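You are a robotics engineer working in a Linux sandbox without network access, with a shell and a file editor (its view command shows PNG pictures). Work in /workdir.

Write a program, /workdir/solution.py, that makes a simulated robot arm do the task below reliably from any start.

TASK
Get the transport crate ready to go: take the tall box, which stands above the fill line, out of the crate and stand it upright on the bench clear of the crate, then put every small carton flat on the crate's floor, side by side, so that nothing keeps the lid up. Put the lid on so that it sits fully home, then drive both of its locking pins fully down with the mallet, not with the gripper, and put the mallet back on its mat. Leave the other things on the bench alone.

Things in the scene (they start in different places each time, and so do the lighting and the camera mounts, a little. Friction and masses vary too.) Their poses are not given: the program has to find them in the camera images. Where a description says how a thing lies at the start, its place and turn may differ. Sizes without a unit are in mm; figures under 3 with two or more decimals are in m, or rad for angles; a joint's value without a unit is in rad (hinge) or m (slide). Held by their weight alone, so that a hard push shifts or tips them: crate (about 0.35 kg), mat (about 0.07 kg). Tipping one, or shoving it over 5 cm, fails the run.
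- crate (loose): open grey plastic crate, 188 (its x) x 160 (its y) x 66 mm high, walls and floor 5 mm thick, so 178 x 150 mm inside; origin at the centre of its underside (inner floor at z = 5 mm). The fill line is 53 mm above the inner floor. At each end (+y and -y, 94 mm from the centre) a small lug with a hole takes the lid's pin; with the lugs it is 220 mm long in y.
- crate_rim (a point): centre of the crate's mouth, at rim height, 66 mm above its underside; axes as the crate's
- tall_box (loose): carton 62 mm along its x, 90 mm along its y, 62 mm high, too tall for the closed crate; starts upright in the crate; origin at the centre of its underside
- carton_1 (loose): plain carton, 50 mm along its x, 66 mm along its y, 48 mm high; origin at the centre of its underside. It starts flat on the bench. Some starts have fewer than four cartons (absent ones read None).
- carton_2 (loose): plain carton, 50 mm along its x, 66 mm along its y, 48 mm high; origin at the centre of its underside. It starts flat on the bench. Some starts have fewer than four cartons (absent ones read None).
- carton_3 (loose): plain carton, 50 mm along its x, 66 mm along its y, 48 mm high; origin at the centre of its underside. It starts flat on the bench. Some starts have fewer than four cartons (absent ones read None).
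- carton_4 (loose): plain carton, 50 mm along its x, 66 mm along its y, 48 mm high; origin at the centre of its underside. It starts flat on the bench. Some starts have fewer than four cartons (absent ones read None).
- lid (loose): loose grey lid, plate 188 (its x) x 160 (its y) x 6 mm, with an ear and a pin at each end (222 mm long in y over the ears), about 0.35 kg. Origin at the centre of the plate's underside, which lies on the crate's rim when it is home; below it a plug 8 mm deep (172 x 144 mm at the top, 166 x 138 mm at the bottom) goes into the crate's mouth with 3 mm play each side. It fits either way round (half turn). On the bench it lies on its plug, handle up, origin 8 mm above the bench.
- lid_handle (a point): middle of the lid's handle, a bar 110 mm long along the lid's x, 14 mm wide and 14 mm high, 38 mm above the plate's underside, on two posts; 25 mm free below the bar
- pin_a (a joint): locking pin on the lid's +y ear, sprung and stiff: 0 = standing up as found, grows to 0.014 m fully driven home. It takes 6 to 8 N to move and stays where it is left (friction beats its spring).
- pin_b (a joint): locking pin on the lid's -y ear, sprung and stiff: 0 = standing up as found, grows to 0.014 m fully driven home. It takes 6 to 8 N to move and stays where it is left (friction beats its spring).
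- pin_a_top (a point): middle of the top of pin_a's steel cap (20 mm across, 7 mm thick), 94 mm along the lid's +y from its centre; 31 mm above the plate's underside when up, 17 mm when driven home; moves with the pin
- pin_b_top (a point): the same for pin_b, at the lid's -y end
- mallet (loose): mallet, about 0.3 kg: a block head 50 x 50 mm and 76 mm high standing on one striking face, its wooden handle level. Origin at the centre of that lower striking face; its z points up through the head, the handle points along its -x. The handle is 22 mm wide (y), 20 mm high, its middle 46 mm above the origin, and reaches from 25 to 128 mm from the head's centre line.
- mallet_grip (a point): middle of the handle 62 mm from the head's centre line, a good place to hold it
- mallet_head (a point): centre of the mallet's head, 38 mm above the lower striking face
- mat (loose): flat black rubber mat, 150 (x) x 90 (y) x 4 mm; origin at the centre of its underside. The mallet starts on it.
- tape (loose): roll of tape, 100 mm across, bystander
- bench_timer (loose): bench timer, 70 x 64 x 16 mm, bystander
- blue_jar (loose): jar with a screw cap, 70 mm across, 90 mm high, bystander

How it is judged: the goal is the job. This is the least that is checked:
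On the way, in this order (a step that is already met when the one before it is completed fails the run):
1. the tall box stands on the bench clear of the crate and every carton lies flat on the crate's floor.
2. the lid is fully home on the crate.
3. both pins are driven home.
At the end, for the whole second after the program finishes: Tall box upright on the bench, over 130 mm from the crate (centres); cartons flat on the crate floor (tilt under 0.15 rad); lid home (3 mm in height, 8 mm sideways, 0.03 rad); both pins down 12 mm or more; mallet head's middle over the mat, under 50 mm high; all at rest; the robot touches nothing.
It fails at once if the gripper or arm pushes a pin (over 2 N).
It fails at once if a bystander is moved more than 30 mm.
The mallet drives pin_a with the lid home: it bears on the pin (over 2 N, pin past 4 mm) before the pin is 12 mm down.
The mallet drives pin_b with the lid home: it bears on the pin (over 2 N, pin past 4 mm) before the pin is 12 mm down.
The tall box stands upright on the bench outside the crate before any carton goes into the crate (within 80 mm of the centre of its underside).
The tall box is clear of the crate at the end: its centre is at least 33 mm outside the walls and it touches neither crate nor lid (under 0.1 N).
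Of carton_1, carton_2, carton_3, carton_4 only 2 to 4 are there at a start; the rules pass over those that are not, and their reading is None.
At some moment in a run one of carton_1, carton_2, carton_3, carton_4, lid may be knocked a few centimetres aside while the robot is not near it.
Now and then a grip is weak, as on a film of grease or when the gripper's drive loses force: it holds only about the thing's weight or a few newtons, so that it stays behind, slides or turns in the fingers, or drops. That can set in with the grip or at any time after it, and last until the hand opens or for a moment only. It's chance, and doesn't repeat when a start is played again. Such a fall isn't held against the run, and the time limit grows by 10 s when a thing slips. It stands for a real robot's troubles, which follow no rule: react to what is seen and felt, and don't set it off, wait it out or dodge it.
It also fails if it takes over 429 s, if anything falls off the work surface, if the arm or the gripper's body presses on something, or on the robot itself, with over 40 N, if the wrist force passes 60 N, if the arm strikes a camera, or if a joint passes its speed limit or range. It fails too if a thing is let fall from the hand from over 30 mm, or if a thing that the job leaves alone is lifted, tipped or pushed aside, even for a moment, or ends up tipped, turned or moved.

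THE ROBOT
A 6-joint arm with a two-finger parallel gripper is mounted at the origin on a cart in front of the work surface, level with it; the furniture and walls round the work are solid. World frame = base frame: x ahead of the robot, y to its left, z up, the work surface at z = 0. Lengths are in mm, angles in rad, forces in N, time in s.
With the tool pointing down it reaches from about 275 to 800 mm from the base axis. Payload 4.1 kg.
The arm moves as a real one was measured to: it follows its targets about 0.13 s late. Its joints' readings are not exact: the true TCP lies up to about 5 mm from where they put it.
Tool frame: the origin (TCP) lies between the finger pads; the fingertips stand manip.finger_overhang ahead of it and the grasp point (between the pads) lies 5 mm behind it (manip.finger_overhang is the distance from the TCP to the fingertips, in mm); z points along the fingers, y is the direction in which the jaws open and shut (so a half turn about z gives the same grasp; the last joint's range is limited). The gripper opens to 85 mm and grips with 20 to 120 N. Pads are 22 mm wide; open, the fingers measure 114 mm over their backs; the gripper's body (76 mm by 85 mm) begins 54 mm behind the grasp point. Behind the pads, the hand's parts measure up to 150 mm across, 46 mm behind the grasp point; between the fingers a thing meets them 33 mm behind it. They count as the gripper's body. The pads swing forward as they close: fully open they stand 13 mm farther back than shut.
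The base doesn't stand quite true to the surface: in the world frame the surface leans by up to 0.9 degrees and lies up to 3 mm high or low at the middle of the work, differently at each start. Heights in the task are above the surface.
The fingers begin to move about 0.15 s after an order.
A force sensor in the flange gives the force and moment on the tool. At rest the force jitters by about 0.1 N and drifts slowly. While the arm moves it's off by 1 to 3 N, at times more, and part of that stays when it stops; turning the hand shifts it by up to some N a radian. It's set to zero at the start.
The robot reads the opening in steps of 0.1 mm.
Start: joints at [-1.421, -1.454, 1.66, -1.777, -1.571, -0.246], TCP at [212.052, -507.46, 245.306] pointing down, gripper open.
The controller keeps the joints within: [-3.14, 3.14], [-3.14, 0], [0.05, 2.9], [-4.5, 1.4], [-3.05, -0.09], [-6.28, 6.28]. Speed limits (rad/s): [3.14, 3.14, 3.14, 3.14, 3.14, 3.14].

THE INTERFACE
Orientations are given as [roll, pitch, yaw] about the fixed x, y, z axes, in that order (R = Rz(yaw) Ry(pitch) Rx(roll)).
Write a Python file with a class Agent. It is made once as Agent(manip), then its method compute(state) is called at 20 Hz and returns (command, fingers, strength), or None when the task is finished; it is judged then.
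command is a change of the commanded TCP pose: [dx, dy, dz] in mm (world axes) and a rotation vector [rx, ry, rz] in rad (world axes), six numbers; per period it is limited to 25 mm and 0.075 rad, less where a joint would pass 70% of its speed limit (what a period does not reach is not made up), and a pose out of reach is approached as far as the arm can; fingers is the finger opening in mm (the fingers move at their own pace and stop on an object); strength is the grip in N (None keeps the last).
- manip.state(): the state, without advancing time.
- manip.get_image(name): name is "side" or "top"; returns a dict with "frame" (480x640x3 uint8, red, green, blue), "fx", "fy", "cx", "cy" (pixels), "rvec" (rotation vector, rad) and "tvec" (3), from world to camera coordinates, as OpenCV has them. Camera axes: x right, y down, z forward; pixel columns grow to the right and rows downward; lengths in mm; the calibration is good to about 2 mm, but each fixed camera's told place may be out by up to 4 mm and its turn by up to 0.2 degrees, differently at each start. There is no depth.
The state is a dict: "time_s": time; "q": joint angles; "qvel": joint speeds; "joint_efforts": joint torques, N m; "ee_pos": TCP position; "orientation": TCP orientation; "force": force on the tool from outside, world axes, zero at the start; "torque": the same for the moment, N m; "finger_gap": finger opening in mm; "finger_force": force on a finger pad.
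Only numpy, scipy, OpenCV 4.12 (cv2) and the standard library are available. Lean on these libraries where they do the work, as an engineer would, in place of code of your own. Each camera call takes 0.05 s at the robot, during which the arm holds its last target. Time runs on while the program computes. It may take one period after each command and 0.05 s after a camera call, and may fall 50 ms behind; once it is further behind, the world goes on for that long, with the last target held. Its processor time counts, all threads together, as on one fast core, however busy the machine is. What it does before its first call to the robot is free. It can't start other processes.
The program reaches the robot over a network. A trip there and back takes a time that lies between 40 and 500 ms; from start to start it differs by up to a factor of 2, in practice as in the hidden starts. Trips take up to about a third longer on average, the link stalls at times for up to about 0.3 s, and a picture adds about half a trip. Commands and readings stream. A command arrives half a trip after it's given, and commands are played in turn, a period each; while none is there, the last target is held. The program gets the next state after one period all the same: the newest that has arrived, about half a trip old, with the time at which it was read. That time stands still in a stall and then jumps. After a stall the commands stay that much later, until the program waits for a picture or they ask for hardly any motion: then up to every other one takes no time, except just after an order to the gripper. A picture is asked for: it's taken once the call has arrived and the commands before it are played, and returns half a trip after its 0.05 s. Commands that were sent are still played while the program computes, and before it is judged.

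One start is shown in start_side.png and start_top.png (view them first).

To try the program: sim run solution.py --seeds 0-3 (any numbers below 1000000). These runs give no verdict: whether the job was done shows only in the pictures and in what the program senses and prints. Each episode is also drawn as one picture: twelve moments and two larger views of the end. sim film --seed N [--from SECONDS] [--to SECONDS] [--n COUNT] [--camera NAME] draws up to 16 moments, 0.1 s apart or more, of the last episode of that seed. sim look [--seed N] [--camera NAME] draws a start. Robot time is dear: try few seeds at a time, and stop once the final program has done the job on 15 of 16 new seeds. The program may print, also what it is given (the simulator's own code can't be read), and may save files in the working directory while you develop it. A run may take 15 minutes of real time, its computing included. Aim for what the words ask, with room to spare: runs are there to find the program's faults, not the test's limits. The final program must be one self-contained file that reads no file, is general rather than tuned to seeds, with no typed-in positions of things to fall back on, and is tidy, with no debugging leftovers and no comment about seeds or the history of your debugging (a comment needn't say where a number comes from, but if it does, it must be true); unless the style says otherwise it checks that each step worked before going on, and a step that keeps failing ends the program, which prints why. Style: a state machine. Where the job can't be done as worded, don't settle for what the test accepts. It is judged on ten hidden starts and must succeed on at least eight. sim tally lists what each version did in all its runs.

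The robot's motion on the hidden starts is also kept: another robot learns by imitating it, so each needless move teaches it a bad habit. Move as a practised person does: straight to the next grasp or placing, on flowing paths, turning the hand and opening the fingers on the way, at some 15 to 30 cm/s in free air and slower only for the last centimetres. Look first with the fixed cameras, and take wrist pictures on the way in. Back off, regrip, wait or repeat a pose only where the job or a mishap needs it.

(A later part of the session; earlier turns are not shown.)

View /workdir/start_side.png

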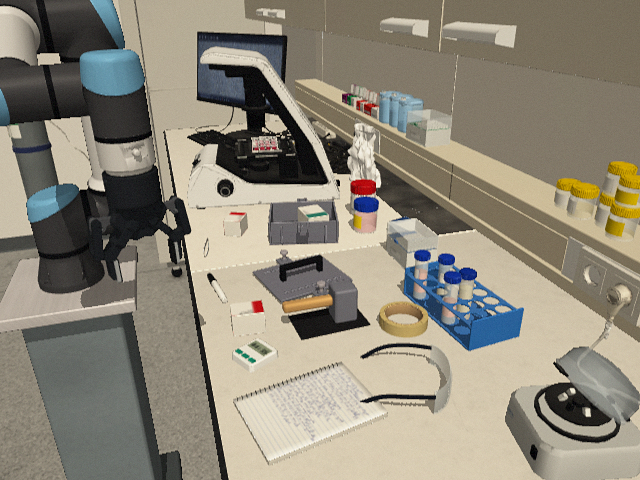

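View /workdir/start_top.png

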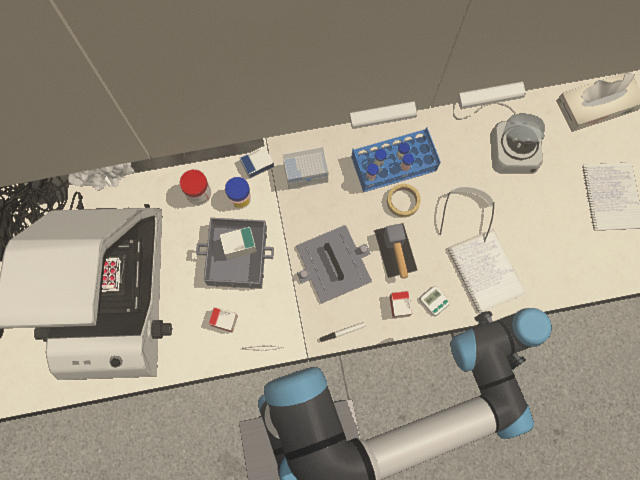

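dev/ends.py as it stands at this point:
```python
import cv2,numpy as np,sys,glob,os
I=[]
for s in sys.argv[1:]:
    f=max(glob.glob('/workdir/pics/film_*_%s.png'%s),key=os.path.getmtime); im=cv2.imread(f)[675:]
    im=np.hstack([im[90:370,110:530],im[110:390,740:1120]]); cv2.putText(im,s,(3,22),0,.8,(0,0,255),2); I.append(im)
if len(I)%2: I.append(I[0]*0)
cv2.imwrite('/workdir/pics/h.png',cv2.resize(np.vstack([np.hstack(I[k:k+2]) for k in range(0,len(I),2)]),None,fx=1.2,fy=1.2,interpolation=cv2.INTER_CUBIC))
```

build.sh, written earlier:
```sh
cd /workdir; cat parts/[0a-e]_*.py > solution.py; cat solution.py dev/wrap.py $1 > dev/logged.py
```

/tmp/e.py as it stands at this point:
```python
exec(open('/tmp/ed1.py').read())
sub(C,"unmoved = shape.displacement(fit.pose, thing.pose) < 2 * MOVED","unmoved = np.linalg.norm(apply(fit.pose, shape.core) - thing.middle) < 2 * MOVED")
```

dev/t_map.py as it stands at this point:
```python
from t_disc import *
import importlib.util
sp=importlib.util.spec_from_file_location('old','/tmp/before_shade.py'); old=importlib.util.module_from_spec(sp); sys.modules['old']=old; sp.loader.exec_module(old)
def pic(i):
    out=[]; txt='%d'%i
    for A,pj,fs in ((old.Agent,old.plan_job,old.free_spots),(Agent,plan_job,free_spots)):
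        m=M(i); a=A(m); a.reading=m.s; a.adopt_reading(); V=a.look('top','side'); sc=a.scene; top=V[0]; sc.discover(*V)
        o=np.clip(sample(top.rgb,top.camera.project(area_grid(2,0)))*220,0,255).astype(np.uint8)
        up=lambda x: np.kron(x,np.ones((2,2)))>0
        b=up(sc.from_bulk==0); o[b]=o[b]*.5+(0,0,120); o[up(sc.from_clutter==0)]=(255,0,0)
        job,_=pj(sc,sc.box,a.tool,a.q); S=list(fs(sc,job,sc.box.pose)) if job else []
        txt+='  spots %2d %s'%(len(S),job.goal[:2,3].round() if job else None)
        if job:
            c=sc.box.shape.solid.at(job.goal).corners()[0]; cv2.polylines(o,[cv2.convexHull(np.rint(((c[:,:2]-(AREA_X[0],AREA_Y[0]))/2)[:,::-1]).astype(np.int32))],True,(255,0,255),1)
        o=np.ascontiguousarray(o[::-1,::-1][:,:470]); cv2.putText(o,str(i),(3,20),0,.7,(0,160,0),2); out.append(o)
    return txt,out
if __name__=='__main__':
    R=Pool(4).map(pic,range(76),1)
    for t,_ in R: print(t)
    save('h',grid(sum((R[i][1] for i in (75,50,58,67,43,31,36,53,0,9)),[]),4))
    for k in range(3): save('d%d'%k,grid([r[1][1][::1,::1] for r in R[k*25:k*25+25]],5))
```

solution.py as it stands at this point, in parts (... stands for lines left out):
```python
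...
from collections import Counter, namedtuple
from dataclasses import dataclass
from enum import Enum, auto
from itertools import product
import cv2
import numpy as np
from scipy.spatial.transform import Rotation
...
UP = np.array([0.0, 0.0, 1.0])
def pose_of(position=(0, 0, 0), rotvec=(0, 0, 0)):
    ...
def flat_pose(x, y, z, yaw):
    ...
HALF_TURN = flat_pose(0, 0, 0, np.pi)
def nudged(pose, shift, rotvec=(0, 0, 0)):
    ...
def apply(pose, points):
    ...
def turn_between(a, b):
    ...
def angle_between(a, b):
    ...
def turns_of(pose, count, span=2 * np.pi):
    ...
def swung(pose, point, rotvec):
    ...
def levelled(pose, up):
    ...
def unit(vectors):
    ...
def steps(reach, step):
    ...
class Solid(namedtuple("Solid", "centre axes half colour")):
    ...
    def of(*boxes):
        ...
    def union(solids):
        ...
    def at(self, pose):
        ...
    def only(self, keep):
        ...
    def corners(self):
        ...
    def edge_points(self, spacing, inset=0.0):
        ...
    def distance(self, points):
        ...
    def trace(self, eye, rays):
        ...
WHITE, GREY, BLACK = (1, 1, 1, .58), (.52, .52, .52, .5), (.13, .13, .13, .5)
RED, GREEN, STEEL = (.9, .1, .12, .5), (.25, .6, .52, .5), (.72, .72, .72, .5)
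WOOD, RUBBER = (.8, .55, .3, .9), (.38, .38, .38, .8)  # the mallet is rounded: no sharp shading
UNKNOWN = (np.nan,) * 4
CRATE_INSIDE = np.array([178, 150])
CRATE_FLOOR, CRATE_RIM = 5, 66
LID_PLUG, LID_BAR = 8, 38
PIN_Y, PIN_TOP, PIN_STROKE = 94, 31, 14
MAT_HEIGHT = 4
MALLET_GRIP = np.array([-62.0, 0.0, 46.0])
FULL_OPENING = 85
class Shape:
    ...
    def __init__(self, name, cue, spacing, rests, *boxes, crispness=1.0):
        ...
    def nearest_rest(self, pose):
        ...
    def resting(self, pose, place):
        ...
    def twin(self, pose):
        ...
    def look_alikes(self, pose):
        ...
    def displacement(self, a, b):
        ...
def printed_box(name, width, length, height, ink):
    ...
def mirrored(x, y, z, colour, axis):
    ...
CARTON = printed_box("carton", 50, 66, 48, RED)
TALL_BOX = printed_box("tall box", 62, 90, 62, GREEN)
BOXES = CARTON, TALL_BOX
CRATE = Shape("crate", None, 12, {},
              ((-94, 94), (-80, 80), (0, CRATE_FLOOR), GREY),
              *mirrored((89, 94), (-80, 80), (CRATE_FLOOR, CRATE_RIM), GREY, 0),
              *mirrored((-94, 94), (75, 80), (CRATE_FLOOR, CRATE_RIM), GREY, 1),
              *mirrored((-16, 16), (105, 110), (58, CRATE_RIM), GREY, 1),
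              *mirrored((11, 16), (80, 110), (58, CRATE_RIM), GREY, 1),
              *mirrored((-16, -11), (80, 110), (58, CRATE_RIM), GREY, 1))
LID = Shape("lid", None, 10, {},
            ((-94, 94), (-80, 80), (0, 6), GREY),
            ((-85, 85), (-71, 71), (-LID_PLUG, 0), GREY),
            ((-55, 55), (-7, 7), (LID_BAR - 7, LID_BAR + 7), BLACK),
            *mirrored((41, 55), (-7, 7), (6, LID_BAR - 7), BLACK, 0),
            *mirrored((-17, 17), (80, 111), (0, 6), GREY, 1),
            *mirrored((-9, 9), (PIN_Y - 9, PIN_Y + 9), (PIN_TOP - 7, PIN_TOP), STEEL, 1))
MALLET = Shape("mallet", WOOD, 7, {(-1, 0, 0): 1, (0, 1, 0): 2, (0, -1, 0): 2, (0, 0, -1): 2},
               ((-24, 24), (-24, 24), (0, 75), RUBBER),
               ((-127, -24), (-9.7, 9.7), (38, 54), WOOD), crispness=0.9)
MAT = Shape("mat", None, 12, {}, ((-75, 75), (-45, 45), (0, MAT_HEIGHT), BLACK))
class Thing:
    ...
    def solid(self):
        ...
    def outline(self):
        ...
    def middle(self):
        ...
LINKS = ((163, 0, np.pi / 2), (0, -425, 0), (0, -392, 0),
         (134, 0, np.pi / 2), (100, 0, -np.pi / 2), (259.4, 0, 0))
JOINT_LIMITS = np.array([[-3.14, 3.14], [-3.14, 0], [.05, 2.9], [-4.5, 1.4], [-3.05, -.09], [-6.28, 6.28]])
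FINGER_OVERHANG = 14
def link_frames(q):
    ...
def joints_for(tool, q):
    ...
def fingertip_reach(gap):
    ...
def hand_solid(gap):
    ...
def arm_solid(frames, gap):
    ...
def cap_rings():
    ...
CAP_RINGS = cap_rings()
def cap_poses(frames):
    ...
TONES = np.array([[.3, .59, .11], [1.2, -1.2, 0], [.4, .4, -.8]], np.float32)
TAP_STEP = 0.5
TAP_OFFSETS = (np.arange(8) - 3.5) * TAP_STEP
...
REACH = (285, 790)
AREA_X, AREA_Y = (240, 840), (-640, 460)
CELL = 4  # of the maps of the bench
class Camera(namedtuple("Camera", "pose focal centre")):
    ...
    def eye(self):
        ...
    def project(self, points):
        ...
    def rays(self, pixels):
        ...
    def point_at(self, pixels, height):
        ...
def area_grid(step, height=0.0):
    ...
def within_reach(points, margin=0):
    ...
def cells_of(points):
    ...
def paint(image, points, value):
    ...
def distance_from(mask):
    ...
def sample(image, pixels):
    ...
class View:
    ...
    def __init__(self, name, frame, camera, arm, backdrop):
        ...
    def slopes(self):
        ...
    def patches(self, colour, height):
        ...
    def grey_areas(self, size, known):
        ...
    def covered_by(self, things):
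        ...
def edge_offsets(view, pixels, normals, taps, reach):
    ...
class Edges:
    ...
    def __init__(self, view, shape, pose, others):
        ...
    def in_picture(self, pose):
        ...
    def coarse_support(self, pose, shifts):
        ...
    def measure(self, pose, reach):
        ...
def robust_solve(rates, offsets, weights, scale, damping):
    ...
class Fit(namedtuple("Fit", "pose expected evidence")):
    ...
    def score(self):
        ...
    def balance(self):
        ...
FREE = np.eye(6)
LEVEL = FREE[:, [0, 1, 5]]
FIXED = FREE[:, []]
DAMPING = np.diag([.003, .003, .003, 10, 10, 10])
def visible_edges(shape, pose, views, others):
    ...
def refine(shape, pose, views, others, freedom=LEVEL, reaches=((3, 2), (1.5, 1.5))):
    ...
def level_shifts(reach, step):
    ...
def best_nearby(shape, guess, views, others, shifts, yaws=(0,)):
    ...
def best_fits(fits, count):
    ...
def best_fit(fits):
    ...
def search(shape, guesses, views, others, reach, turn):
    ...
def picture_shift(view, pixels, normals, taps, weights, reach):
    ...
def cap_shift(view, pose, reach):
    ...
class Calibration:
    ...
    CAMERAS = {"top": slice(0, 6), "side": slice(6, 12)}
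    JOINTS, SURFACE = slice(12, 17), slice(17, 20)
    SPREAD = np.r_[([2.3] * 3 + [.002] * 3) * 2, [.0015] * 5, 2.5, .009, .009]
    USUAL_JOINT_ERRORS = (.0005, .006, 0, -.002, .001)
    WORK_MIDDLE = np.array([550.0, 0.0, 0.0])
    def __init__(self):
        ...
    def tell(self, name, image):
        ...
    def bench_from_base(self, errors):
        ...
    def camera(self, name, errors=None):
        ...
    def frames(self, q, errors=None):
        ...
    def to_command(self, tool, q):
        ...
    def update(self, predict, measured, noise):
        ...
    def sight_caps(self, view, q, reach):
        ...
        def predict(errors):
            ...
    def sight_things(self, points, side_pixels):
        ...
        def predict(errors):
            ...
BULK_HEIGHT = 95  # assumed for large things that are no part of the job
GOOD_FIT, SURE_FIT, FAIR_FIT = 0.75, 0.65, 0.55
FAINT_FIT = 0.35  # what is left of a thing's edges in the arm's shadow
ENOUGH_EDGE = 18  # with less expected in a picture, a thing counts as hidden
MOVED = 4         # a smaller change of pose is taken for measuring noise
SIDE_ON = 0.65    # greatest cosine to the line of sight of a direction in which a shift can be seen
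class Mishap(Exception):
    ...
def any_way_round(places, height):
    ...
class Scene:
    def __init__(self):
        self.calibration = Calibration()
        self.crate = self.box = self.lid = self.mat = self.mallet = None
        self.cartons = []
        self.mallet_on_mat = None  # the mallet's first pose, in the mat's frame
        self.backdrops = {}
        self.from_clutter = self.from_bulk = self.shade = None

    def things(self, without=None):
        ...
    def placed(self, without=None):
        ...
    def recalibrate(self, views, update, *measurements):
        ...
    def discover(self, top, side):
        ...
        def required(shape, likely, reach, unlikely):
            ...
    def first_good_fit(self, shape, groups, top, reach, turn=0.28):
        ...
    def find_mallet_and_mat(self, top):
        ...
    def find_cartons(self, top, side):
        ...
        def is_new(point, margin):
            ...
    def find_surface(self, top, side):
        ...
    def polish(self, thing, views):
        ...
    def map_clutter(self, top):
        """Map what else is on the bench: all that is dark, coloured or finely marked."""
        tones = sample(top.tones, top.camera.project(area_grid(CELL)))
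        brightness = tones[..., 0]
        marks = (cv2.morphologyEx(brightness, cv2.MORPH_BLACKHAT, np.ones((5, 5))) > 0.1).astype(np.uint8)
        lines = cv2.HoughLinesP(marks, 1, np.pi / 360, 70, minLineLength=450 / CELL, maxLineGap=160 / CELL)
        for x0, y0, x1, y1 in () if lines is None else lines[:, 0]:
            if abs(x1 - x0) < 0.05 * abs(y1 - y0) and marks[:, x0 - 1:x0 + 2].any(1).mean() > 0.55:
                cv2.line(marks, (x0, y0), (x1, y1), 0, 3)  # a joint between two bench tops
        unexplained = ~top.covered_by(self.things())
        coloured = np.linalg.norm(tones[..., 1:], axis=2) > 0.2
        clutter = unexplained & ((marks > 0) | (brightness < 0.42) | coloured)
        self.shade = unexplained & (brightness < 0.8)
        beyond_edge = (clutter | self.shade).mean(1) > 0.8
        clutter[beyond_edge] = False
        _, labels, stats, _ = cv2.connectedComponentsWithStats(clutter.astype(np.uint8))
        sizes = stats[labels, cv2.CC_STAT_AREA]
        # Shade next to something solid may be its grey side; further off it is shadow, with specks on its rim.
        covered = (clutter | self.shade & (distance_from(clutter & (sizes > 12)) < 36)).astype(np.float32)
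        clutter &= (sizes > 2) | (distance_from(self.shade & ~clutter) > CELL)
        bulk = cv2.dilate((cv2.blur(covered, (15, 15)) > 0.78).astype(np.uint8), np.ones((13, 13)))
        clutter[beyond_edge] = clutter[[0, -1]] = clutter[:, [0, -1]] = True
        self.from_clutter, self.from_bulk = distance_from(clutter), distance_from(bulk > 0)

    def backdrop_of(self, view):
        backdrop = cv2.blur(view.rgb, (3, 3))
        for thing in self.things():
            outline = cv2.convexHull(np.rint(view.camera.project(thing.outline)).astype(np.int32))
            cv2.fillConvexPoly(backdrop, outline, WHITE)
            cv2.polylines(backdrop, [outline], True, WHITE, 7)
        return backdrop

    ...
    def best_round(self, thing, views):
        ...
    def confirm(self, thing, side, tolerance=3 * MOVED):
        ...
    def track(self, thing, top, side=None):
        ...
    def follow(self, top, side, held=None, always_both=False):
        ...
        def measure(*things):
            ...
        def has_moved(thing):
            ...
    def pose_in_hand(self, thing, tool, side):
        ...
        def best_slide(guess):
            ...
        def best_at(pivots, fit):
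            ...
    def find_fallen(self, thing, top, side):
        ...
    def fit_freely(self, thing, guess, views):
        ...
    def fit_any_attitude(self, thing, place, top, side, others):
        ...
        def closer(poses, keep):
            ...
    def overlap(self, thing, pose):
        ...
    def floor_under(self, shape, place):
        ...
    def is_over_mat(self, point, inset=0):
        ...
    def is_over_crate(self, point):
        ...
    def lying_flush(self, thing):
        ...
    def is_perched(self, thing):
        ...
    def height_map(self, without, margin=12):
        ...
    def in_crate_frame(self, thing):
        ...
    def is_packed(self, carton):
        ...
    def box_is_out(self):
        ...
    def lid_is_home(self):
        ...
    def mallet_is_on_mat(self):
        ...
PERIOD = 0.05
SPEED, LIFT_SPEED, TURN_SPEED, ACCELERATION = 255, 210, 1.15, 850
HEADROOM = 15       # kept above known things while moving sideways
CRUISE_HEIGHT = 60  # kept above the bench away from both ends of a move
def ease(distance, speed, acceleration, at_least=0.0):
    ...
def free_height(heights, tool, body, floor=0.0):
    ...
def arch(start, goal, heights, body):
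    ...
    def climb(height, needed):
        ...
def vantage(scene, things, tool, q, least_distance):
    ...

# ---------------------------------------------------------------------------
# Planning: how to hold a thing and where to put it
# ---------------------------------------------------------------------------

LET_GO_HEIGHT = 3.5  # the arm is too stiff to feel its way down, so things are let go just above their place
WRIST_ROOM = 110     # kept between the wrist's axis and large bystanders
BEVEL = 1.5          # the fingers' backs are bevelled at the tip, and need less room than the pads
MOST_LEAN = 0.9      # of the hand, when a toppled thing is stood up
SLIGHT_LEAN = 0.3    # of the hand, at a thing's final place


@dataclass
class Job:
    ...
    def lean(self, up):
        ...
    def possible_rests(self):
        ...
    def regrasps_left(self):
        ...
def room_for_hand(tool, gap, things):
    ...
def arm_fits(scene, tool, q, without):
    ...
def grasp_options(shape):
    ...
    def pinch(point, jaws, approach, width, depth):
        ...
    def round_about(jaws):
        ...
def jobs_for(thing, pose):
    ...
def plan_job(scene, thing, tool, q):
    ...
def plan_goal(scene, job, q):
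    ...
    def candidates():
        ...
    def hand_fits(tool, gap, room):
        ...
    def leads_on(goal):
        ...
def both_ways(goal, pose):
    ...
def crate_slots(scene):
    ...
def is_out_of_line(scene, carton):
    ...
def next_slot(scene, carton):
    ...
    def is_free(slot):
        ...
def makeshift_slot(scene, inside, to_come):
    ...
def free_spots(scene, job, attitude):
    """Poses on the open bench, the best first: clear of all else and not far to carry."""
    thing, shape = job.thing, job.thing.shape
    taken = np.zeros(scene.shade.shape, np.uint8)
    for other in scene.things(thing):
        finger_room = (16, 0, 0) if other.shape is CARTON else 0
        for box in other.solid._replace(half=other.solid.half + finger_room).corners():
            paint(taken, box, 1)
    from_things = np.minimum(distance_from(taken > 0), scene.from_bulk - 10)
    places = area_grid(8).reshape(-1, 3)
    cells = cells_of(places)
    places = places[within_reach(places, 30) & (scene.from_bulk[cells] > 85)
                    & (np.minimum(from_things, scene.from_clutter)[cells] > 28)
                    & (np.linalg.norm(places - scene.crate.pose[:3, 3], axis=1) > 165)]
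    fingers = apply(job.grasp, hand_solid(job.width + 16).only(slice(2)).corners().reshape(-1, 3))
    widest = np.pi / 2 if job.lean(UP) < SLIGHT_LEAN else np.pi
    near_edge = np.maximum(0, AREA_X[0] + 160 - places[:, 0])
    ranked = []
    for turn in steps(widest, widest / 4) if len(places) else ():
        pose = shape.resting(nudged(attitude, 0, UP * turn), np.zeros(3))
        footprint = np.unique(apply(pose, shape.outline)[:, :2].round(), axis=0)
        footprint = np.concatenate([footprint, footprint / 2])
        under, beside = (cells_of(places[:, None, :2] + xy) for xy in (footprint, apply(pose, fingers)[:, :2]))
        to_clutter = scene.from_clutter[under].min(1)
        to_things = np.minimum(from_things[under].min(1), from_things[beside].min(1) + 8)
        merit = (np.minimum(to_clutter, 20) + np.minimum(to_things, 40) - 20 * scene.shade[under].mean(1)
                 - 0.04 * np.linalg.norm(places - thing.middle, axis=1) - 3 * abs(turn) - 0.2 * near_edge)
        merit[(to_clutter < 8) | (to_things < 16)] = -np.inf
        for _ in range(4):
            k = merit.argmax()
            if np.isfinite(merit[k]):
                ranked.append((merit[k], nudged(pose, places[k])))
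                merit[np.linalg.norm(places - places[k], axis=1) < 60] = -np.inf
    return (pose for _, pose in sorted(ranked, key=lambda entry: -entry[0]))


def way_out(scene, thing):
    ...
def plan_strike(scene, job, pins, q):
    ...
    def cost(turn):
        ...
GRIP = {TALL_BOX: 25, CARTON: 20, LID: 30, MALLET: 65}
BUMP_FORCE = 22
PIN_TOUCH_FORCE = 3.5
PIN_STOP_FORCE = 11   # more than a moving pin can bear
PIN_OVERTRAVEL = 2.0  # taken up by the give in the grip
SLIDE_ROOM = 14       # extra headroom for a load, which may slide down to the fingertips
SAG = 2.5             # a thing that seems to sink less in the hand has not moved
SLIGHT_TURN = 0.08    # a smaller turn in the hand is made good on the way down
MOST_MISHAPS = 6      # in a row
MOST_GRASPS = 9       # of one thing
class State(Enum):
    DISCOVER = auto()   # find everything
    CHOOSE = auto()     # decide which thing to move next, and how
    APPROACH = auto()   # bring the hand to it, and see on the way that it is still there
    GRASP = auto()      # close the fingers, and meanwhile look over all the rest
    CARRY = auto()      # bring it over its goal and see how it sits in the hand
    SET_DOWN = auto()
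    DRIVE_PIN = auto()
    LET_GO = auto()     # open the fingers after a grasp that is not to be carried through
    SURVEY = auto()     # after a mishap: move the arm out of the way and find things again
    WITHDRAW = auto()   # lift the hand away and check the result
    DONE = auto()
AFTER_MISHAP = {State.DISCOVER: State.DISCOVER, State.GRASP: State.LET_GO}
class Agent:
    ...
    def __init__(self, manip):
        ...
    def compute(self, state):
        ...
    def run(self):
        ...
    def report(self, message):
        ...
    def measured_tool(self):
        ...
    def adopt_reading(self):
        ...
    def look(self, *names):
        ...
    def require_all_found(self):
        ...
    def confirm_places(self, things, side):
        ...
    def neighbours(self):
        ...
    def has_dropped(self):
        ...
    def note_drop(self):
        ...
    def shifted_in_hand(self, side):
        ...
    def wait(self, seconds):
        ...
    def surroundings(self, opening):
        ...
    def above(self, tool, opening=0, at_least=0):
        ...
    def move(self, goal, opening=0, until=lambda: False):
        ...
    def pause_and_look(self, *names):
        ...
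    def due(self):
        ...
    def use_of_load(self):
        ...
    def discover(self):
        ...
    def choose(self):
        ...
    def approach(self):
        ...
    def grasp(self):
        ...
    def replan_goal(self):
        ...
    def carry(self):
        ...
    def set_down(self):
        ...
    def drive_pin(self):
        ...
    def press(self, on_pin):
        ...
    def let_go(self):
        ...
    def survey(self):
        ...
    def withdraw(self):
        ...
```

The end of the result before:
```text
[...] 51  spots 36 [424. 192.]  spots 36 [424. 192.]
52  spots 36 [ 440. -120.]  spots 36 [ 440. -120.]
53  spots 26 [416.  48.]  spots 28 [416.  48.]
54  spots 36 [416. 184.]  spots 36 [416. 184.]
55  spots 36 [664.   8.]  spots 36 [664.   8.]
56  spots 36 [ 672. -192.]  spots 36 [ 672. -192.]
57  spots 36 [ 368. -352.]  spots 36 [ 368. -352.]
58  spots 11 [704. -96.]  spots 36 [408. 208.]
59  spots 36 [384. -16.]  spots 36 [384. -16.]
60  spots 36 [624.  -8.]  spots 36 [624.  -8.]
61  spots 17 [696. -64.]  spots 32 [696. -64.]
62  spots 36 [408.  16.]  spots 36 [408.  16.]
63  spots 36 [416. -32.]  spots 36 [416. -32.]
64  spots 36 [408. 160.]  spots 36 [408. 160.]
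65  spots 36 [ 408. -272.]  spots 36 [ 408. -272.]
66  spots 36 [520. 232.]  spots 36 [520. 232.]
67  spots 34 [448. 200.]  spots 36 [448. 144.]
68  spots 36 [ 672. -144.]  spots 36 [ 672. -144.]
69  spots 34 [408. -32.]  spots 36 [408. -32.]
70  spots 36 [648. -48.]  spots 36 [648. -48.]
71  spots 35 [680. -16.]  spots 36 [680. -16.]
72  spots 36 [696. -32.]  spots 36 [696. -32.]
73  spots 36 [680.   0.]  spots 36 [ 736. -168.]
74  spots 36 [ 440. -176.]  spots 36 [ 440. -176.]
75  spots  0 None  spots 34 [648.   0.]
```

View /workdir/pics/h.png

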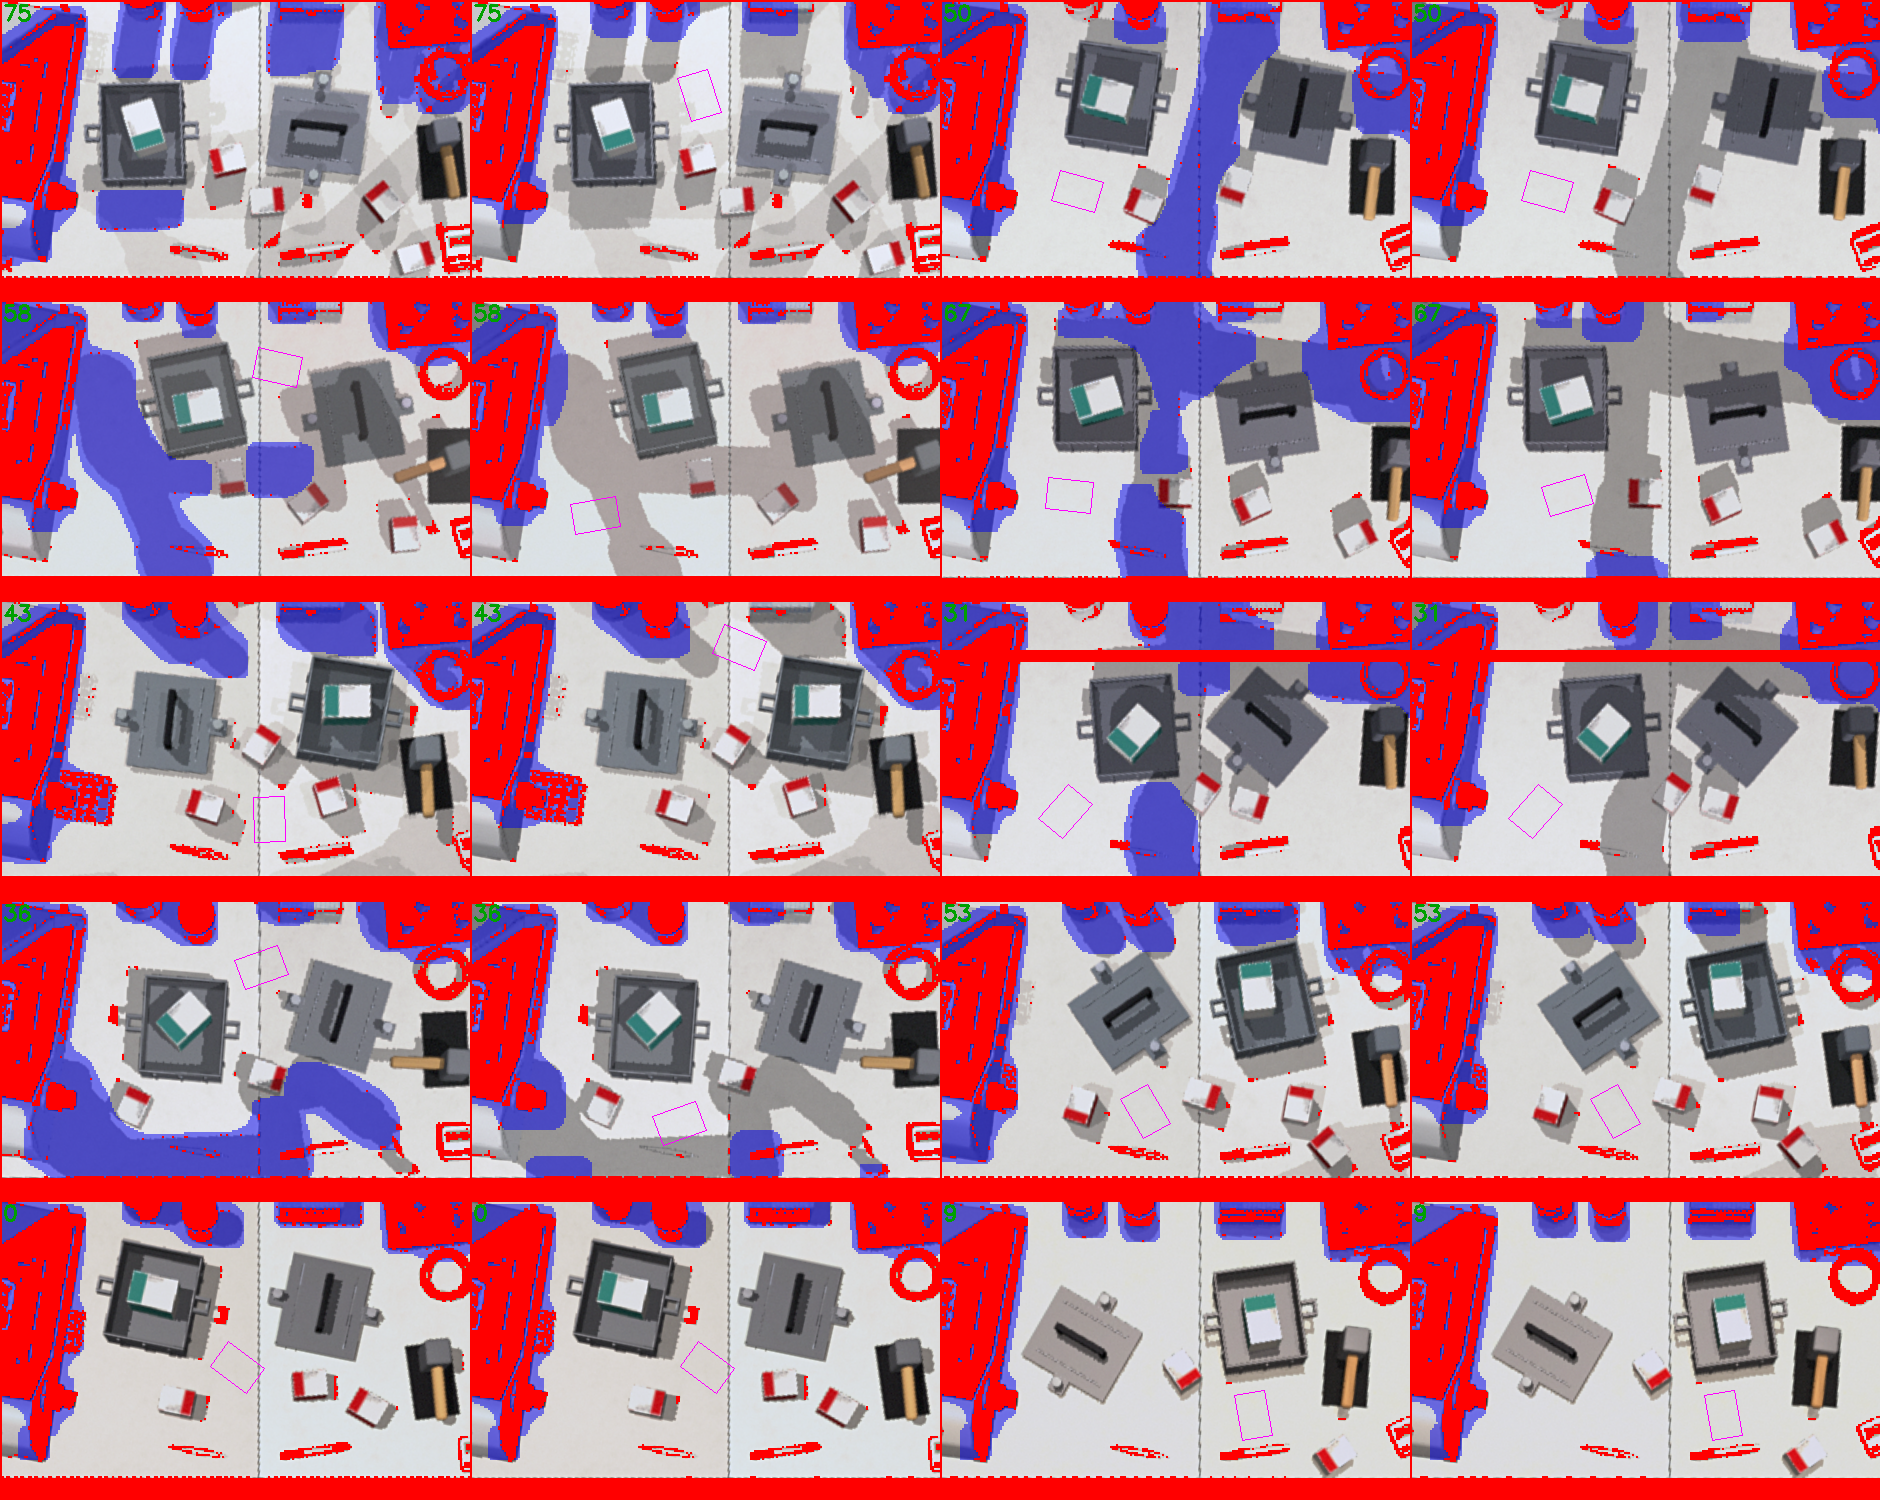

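```bash
cd /workdir && python3 - <<'EOF'
exec(open('/tmp/ed1.py').read())
between(C,"        beyond_edge = (clutter | self.shade).mean(1) > 0.8","    def backdrop_of(",'''        beyond_edge = (clutter | self.shade).mean(1) > 0.8
        clutter[beyond_edge] = False

        def from_large_areas(covered):
            covered = (covered & ~beyond_edge[:, None]).astype(np.float32)
            return distance_from(cv2.dilate((cv2.blur(covered, (15, 15)) > 0.78).astype(np.uint8), np.ones((13, 13))) > 0)

        # Shade may be a grey thing or only a shadow; it is the more surely a thing the nearer it is to one.
        _, labels, stats, _ = cv2.connectedComponentsWithStats(clutter.astype(np.uint8))
        near_solid = distance_from(clutter & (stats[labels, cv2.CC_STAT_AREA] > 12)) < 36
        self.from_bulk = from_large_areas(clutter | self.shade)
        self.from_sure_bulk = from_large_areas(clutter | (self.shade & near_solid))
        clutter[beyond_edge] = clutter[[0, -1]] = clutter[:, [0, -1]] = True
        self.from_clutter = distance_from(clutter)

''')
sub(C,"""            covered = (covered & ~beyond_edge[:, None]).astype(np.float32)
            return distance_from(cv2.dilate((cv2.blur(covered, (15, 15)) > 0.78).astype(np.uint8), np.ones((13, 13))) > 0)
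""","""            dense = cv2.blur((covered & ~beyond_edge[:, None]).astype(np.float32), (15, 15)) > 0.78
            return distance_from(cv2.dilate(dense.astype(np.uint8), np.ones((13, 13))) > 0)
""")
sub(C,"self.from_clutter = self.from_bulk = self.shade = None","self.from_clutter = self.from_bulk = self.from_sure_bulk = self.shade = None")
sub(D,"places = places[within_reach(places, 30) & (scene.from_bulk[cells] > 85)","places = places[within_reach(places, 30) & (scene.from_sure_bulk[cells] > HAND_ROOM)")
sub(D,"""    near_edge = np.maximum(0, AREA_X[0] + 160 - places[:, 0])
""","""    near_edge = np.maximum(0, AREA_X[0] + 160 - places[:, 0])
    cramped = np.maximum(0, HAND_ROOM - scene.from_bulk[cells_of(places)])
    last_resort = np.where(cramped > 0, 100 + cramped, 0)  # beside what is probably just a shadow
""")
sub(D,"- 3 * abs(turn) - 0.2 * near_edge)","- 3 * abs(turn)\n                 - 0.2 * near_edge - last_resort)")
sub(D,"BEVEL = 1.5 ","HAND_ROOM = 85       # the least between them and a place on the bench\nBEVEL = 1.5 ")
EOF
sh build.sh; python3 -m pyflakes solution.py; awk 'length>116{print FILENAME": "FNR": "length}' parts/*.py; cd dev; export OMP_NUM_THREADS=1 OPENBLAS_NUM_THREADS=1
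sed -i "s/    save('h',grid(sum((R\[i\]\[1\] for i in (75,50,58,67,43,31,36,53,0,9)),\[\]),4))/    save('h',grid(sum((R[i][1] for i in (75,13,36,58)),[]),4))/; /for k in range(3): save/d" t_map.py
sed -i "s/        if job:\$/        if A is Agent: txt+=' vantage %s'%(vantage(sc,sc.things(),a.tool,a.q,150) is not None)\n        if job:/" t_map.py
python3 t_map.py | sed 's/[][]/ /g' | awk '{same=($4==$8 && $5==$9); if(!same || $NF!="True" || $3<20) print; else n++} END{print n" others unchanged"}'
```

View /workdir/pics/h.png

```text
13  spots 15  344. 240.   spots 15  344. 240.  vantage True
36  spots  9  704. -64.   spots  9  704. -64.  vantage True
58  spots 11  704. -96.   spots 15  704. -96.  vantage True
61  spots 17  696. -64.   spots 20  696. -64.  vantage True
75  spots  0 None  spots  9  624. -16.  vantage True
71 others unchanged
```

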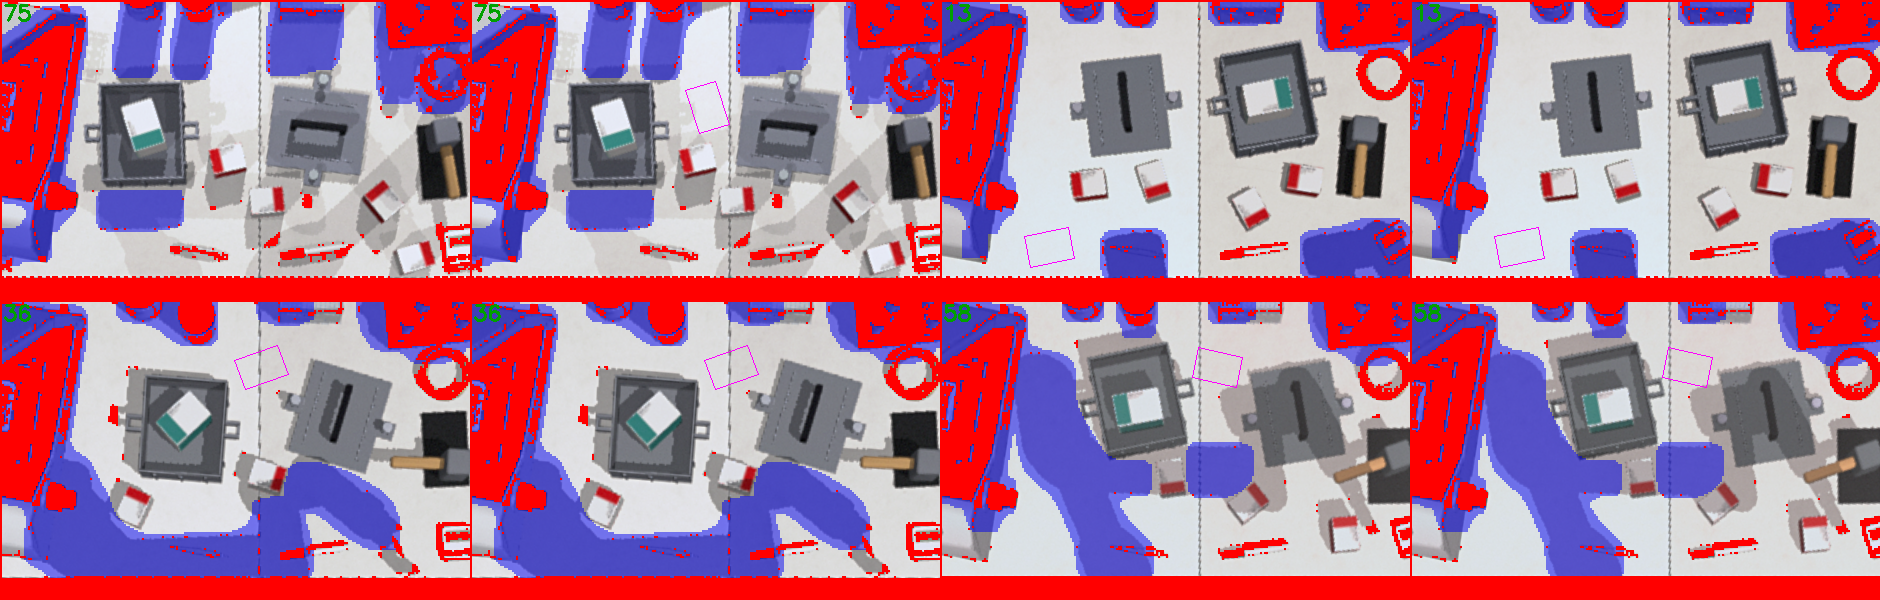

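```bash
cd /workdir && md5sum solution.py; sim run solution.py --seeds 501,600-602 2>&1 | grep -v drawn; sim tally | tail -1; python3 dev/ends.py 501 600 601 602
```

View /workdir/pics/h.png

```text
c6d77219fca05fb363c93d0edd9bf8f2  solution.py
seed 501: ran (88.22 s, 8.19 s of it while the program computed)
  peaks (forces smoothed over 0.04 s; joint_speed as a share of its limit): {'wrist_N': 12.56, 'joint_speed': 0.5}
  printed:
    13.1 s, APPROACH: the tall box is not where it was
    86.8 s, the crate is packed, closed and locked, and the mallet is on its mat
seed 600: ran (60.98 s, 2.11 s of it while the program computed)
  peaks (forces smoothed over 0.04 s; joint_speed as a share of its limit): {'wrist_N': 11.55, 'joint_speed': 0.48}
  printed:
    59.4 s, the crate is packed, closed and locked, and the mallet is on its mat
seed 601: ran (66.32 s, 1.77 s of it while the program computed)
  peaks (forces smoothed over 0.04 s; joint_speed as a share of its limit): {'wrist_N': 11.65, 'joint_speed': 0.49}
  printed:
    64.8 s, the crate is packed, closed and locked, and the mallet is on its mat
seed 602: ran (62.76 s, 1.77 s of it while the program computed)
  peaks (forces smoothed over 0.04 s; joint_speed as a share of its limit): {'wrist_N': 12.4, 'joint_speed': 0.46}
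  printed:
    61.3 s, the crate is packed, closed and locked, and the mallet is on its mat
4 run
version 22, solution.py as it stands: 4 runs, on seeds 501,600-602; peak wrist force 13 N, highest fall 1 mm, largest shift of a thing to be left alone 0 mm
```

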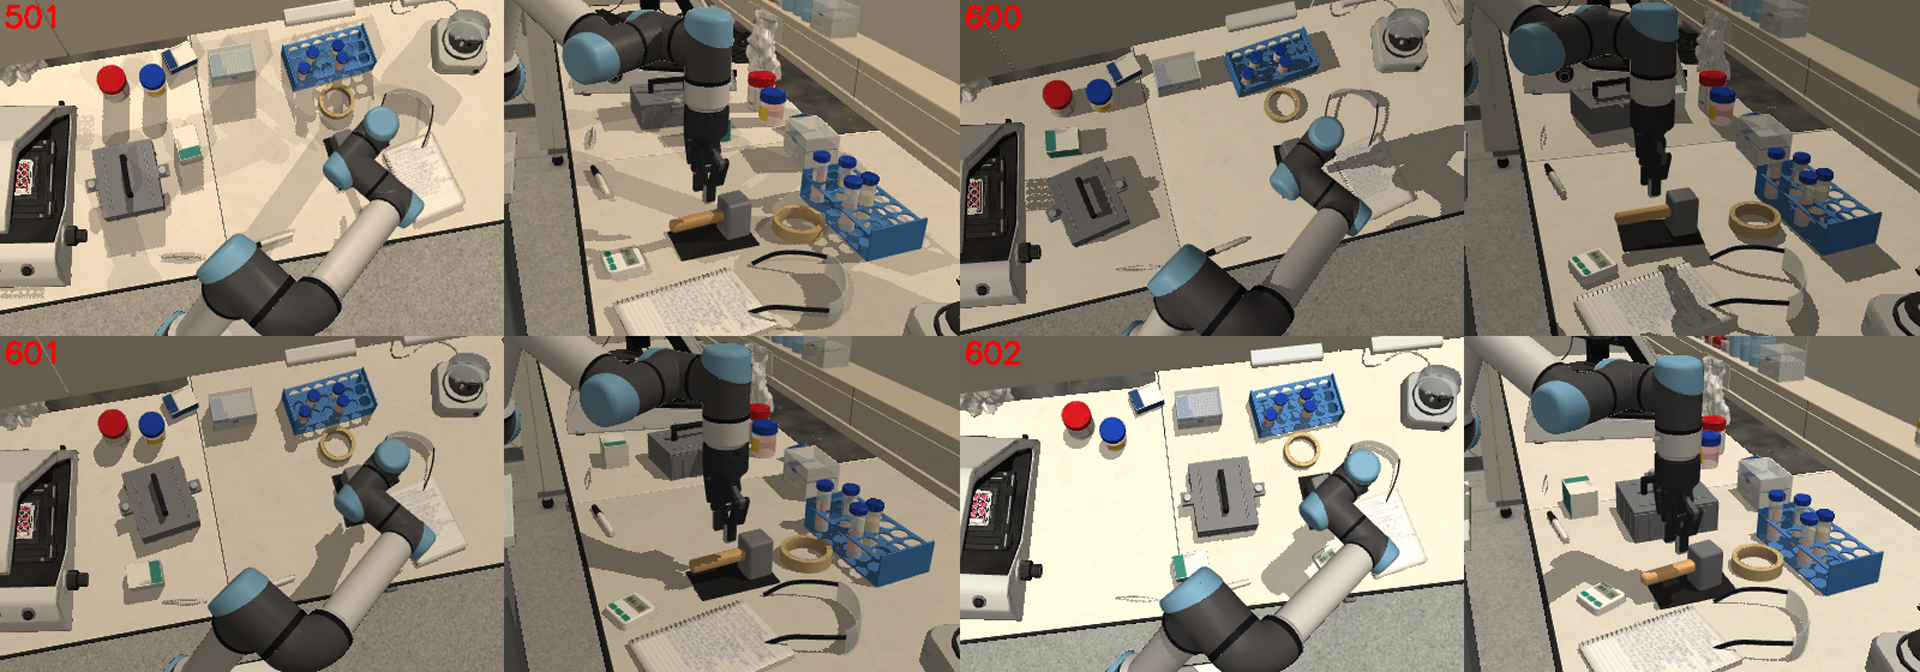

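```bash
cd /workdir && sim run solution.py --seeds 603-606 2>&1 | grep -v drawn; sim tally | tail -1; python3 dev/ends.py 603 604 605 606
```

View /workdir/pics/h.png

```text
seed 603: ran (70.13 s, 1.05 s of it while the program computed)
  peaks (forces smoothed over 0.04 s; joint_speed as a share of its limit): {'wrist_N': 12.62, 'joint_speed': 0.28}
  printed:
    14.8 s, CARRY: the carton slipped out of the fingers
    68.6 s, the crate is packed, closed and locked, and the mallet is on its mat
seed 604: ran (71.76 s, 1.77 s of it while the program computed)
  peaks (forces smoothed over 0.04 s; joint_speed as a share of its limit): {'wrist_N': 11.82, 'joint_speed': 0.46}
  printed:
    70.3 s, the crate is packed, closed and locked, and the mallet is on its mat
seed 605: ran (98.92 s, 10.57 s of it while the program computed)
  peaks (forces smoothed over 0.04 s; joint_speed as a share of its limit): {'wrist_N': 11.47, 'joint_speed': 0.4}
  printed:
    6.3 s, GRASP: the carton is not where it was
    21.4 s, the tall box has shifted in the fingers
    27.5 s, GRASP: the fingers did not close on the carton
    35.6 s, CARRY: the carton slipped out of the fingers
    97.3 s, the crate is packed, closed and locked, and the mallet is on its mat
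seed 606: ran (55.42 s, 1.94 s of it while the program computed)
  peaks (forces smoothed over 0.04 s; joint_speed as a share of its limit): {'wrist_N': 12.29, 'joint_speed': 0.52}
  printed:
    18.4 s, the carton has shifted in the fingers
    54.0 s, the crate is packed, closed and locked, and the mallet is on its mat
4 run
version 22, solution.py as it stands: 8 runs, on seeds 501,600-606; peak wrist force 13 N, highest fall 1 mm, largest shift of a thing to be left alone 0 mm
```

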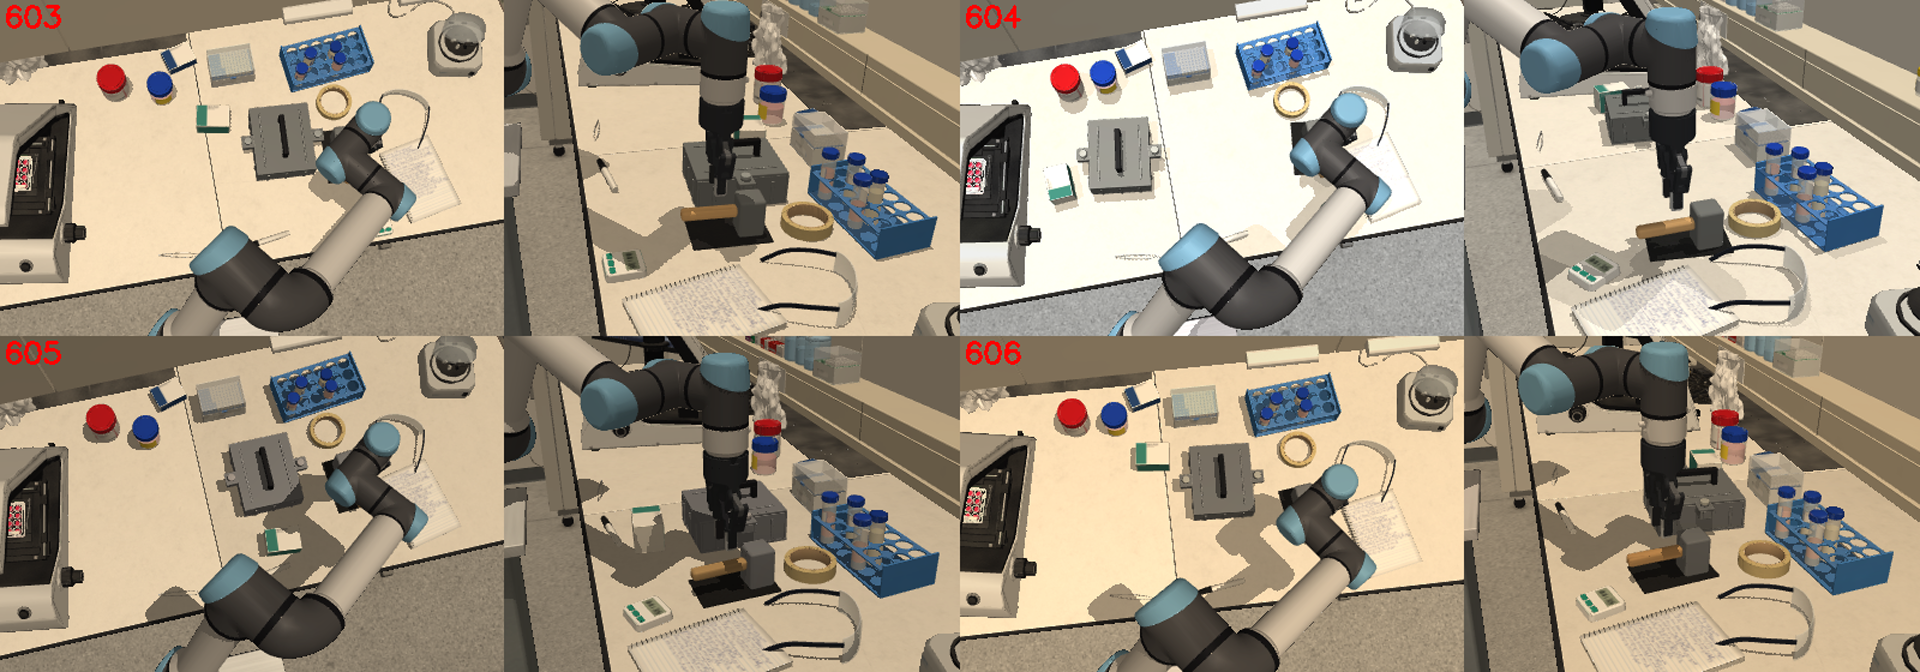

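```bash
cd /workdir && sim film --seed 605 --from 1 --to 19 --n 4 --camera top; sim film --seed 605 --from 25.5 --to 28.2 --n 4 --camera side; sim film --seed 605 --from 24 --to 36 --n 4 --camera top; python3 -c "
import cv2,numpy as np,glob,os
R=[]
for f,b in zip(sorted(glob.glob('pics/part_*_605.png'),key=os.path.getmtime),((170,350,190,430),(170,320,190,390),(170,350,190,430))):
    a=cv2.imread(f); F=[a[:450,:600],a[:450,600:],a[450:,:600],a[450:,600:]]
    C=[cv2.resize(f[b[0]:b[1],b[2]:b[3]],(480,360),interpolation=cv2.INTER_CUBIC) for f in F]
    for c,f in zip(C,F): c[:14,:80]=f[:14,:80]
    R.append(np.hstack(C))
cv2.imwrite('pics/h.png',np.vstack(R))"
```

View /workdir/pics/h.png

```text
picture: /workdir/pics/part_7_605.png
picture: /workdir/pics/part_8_605.png
picture: /workdir/pics/part_9_605.png
```

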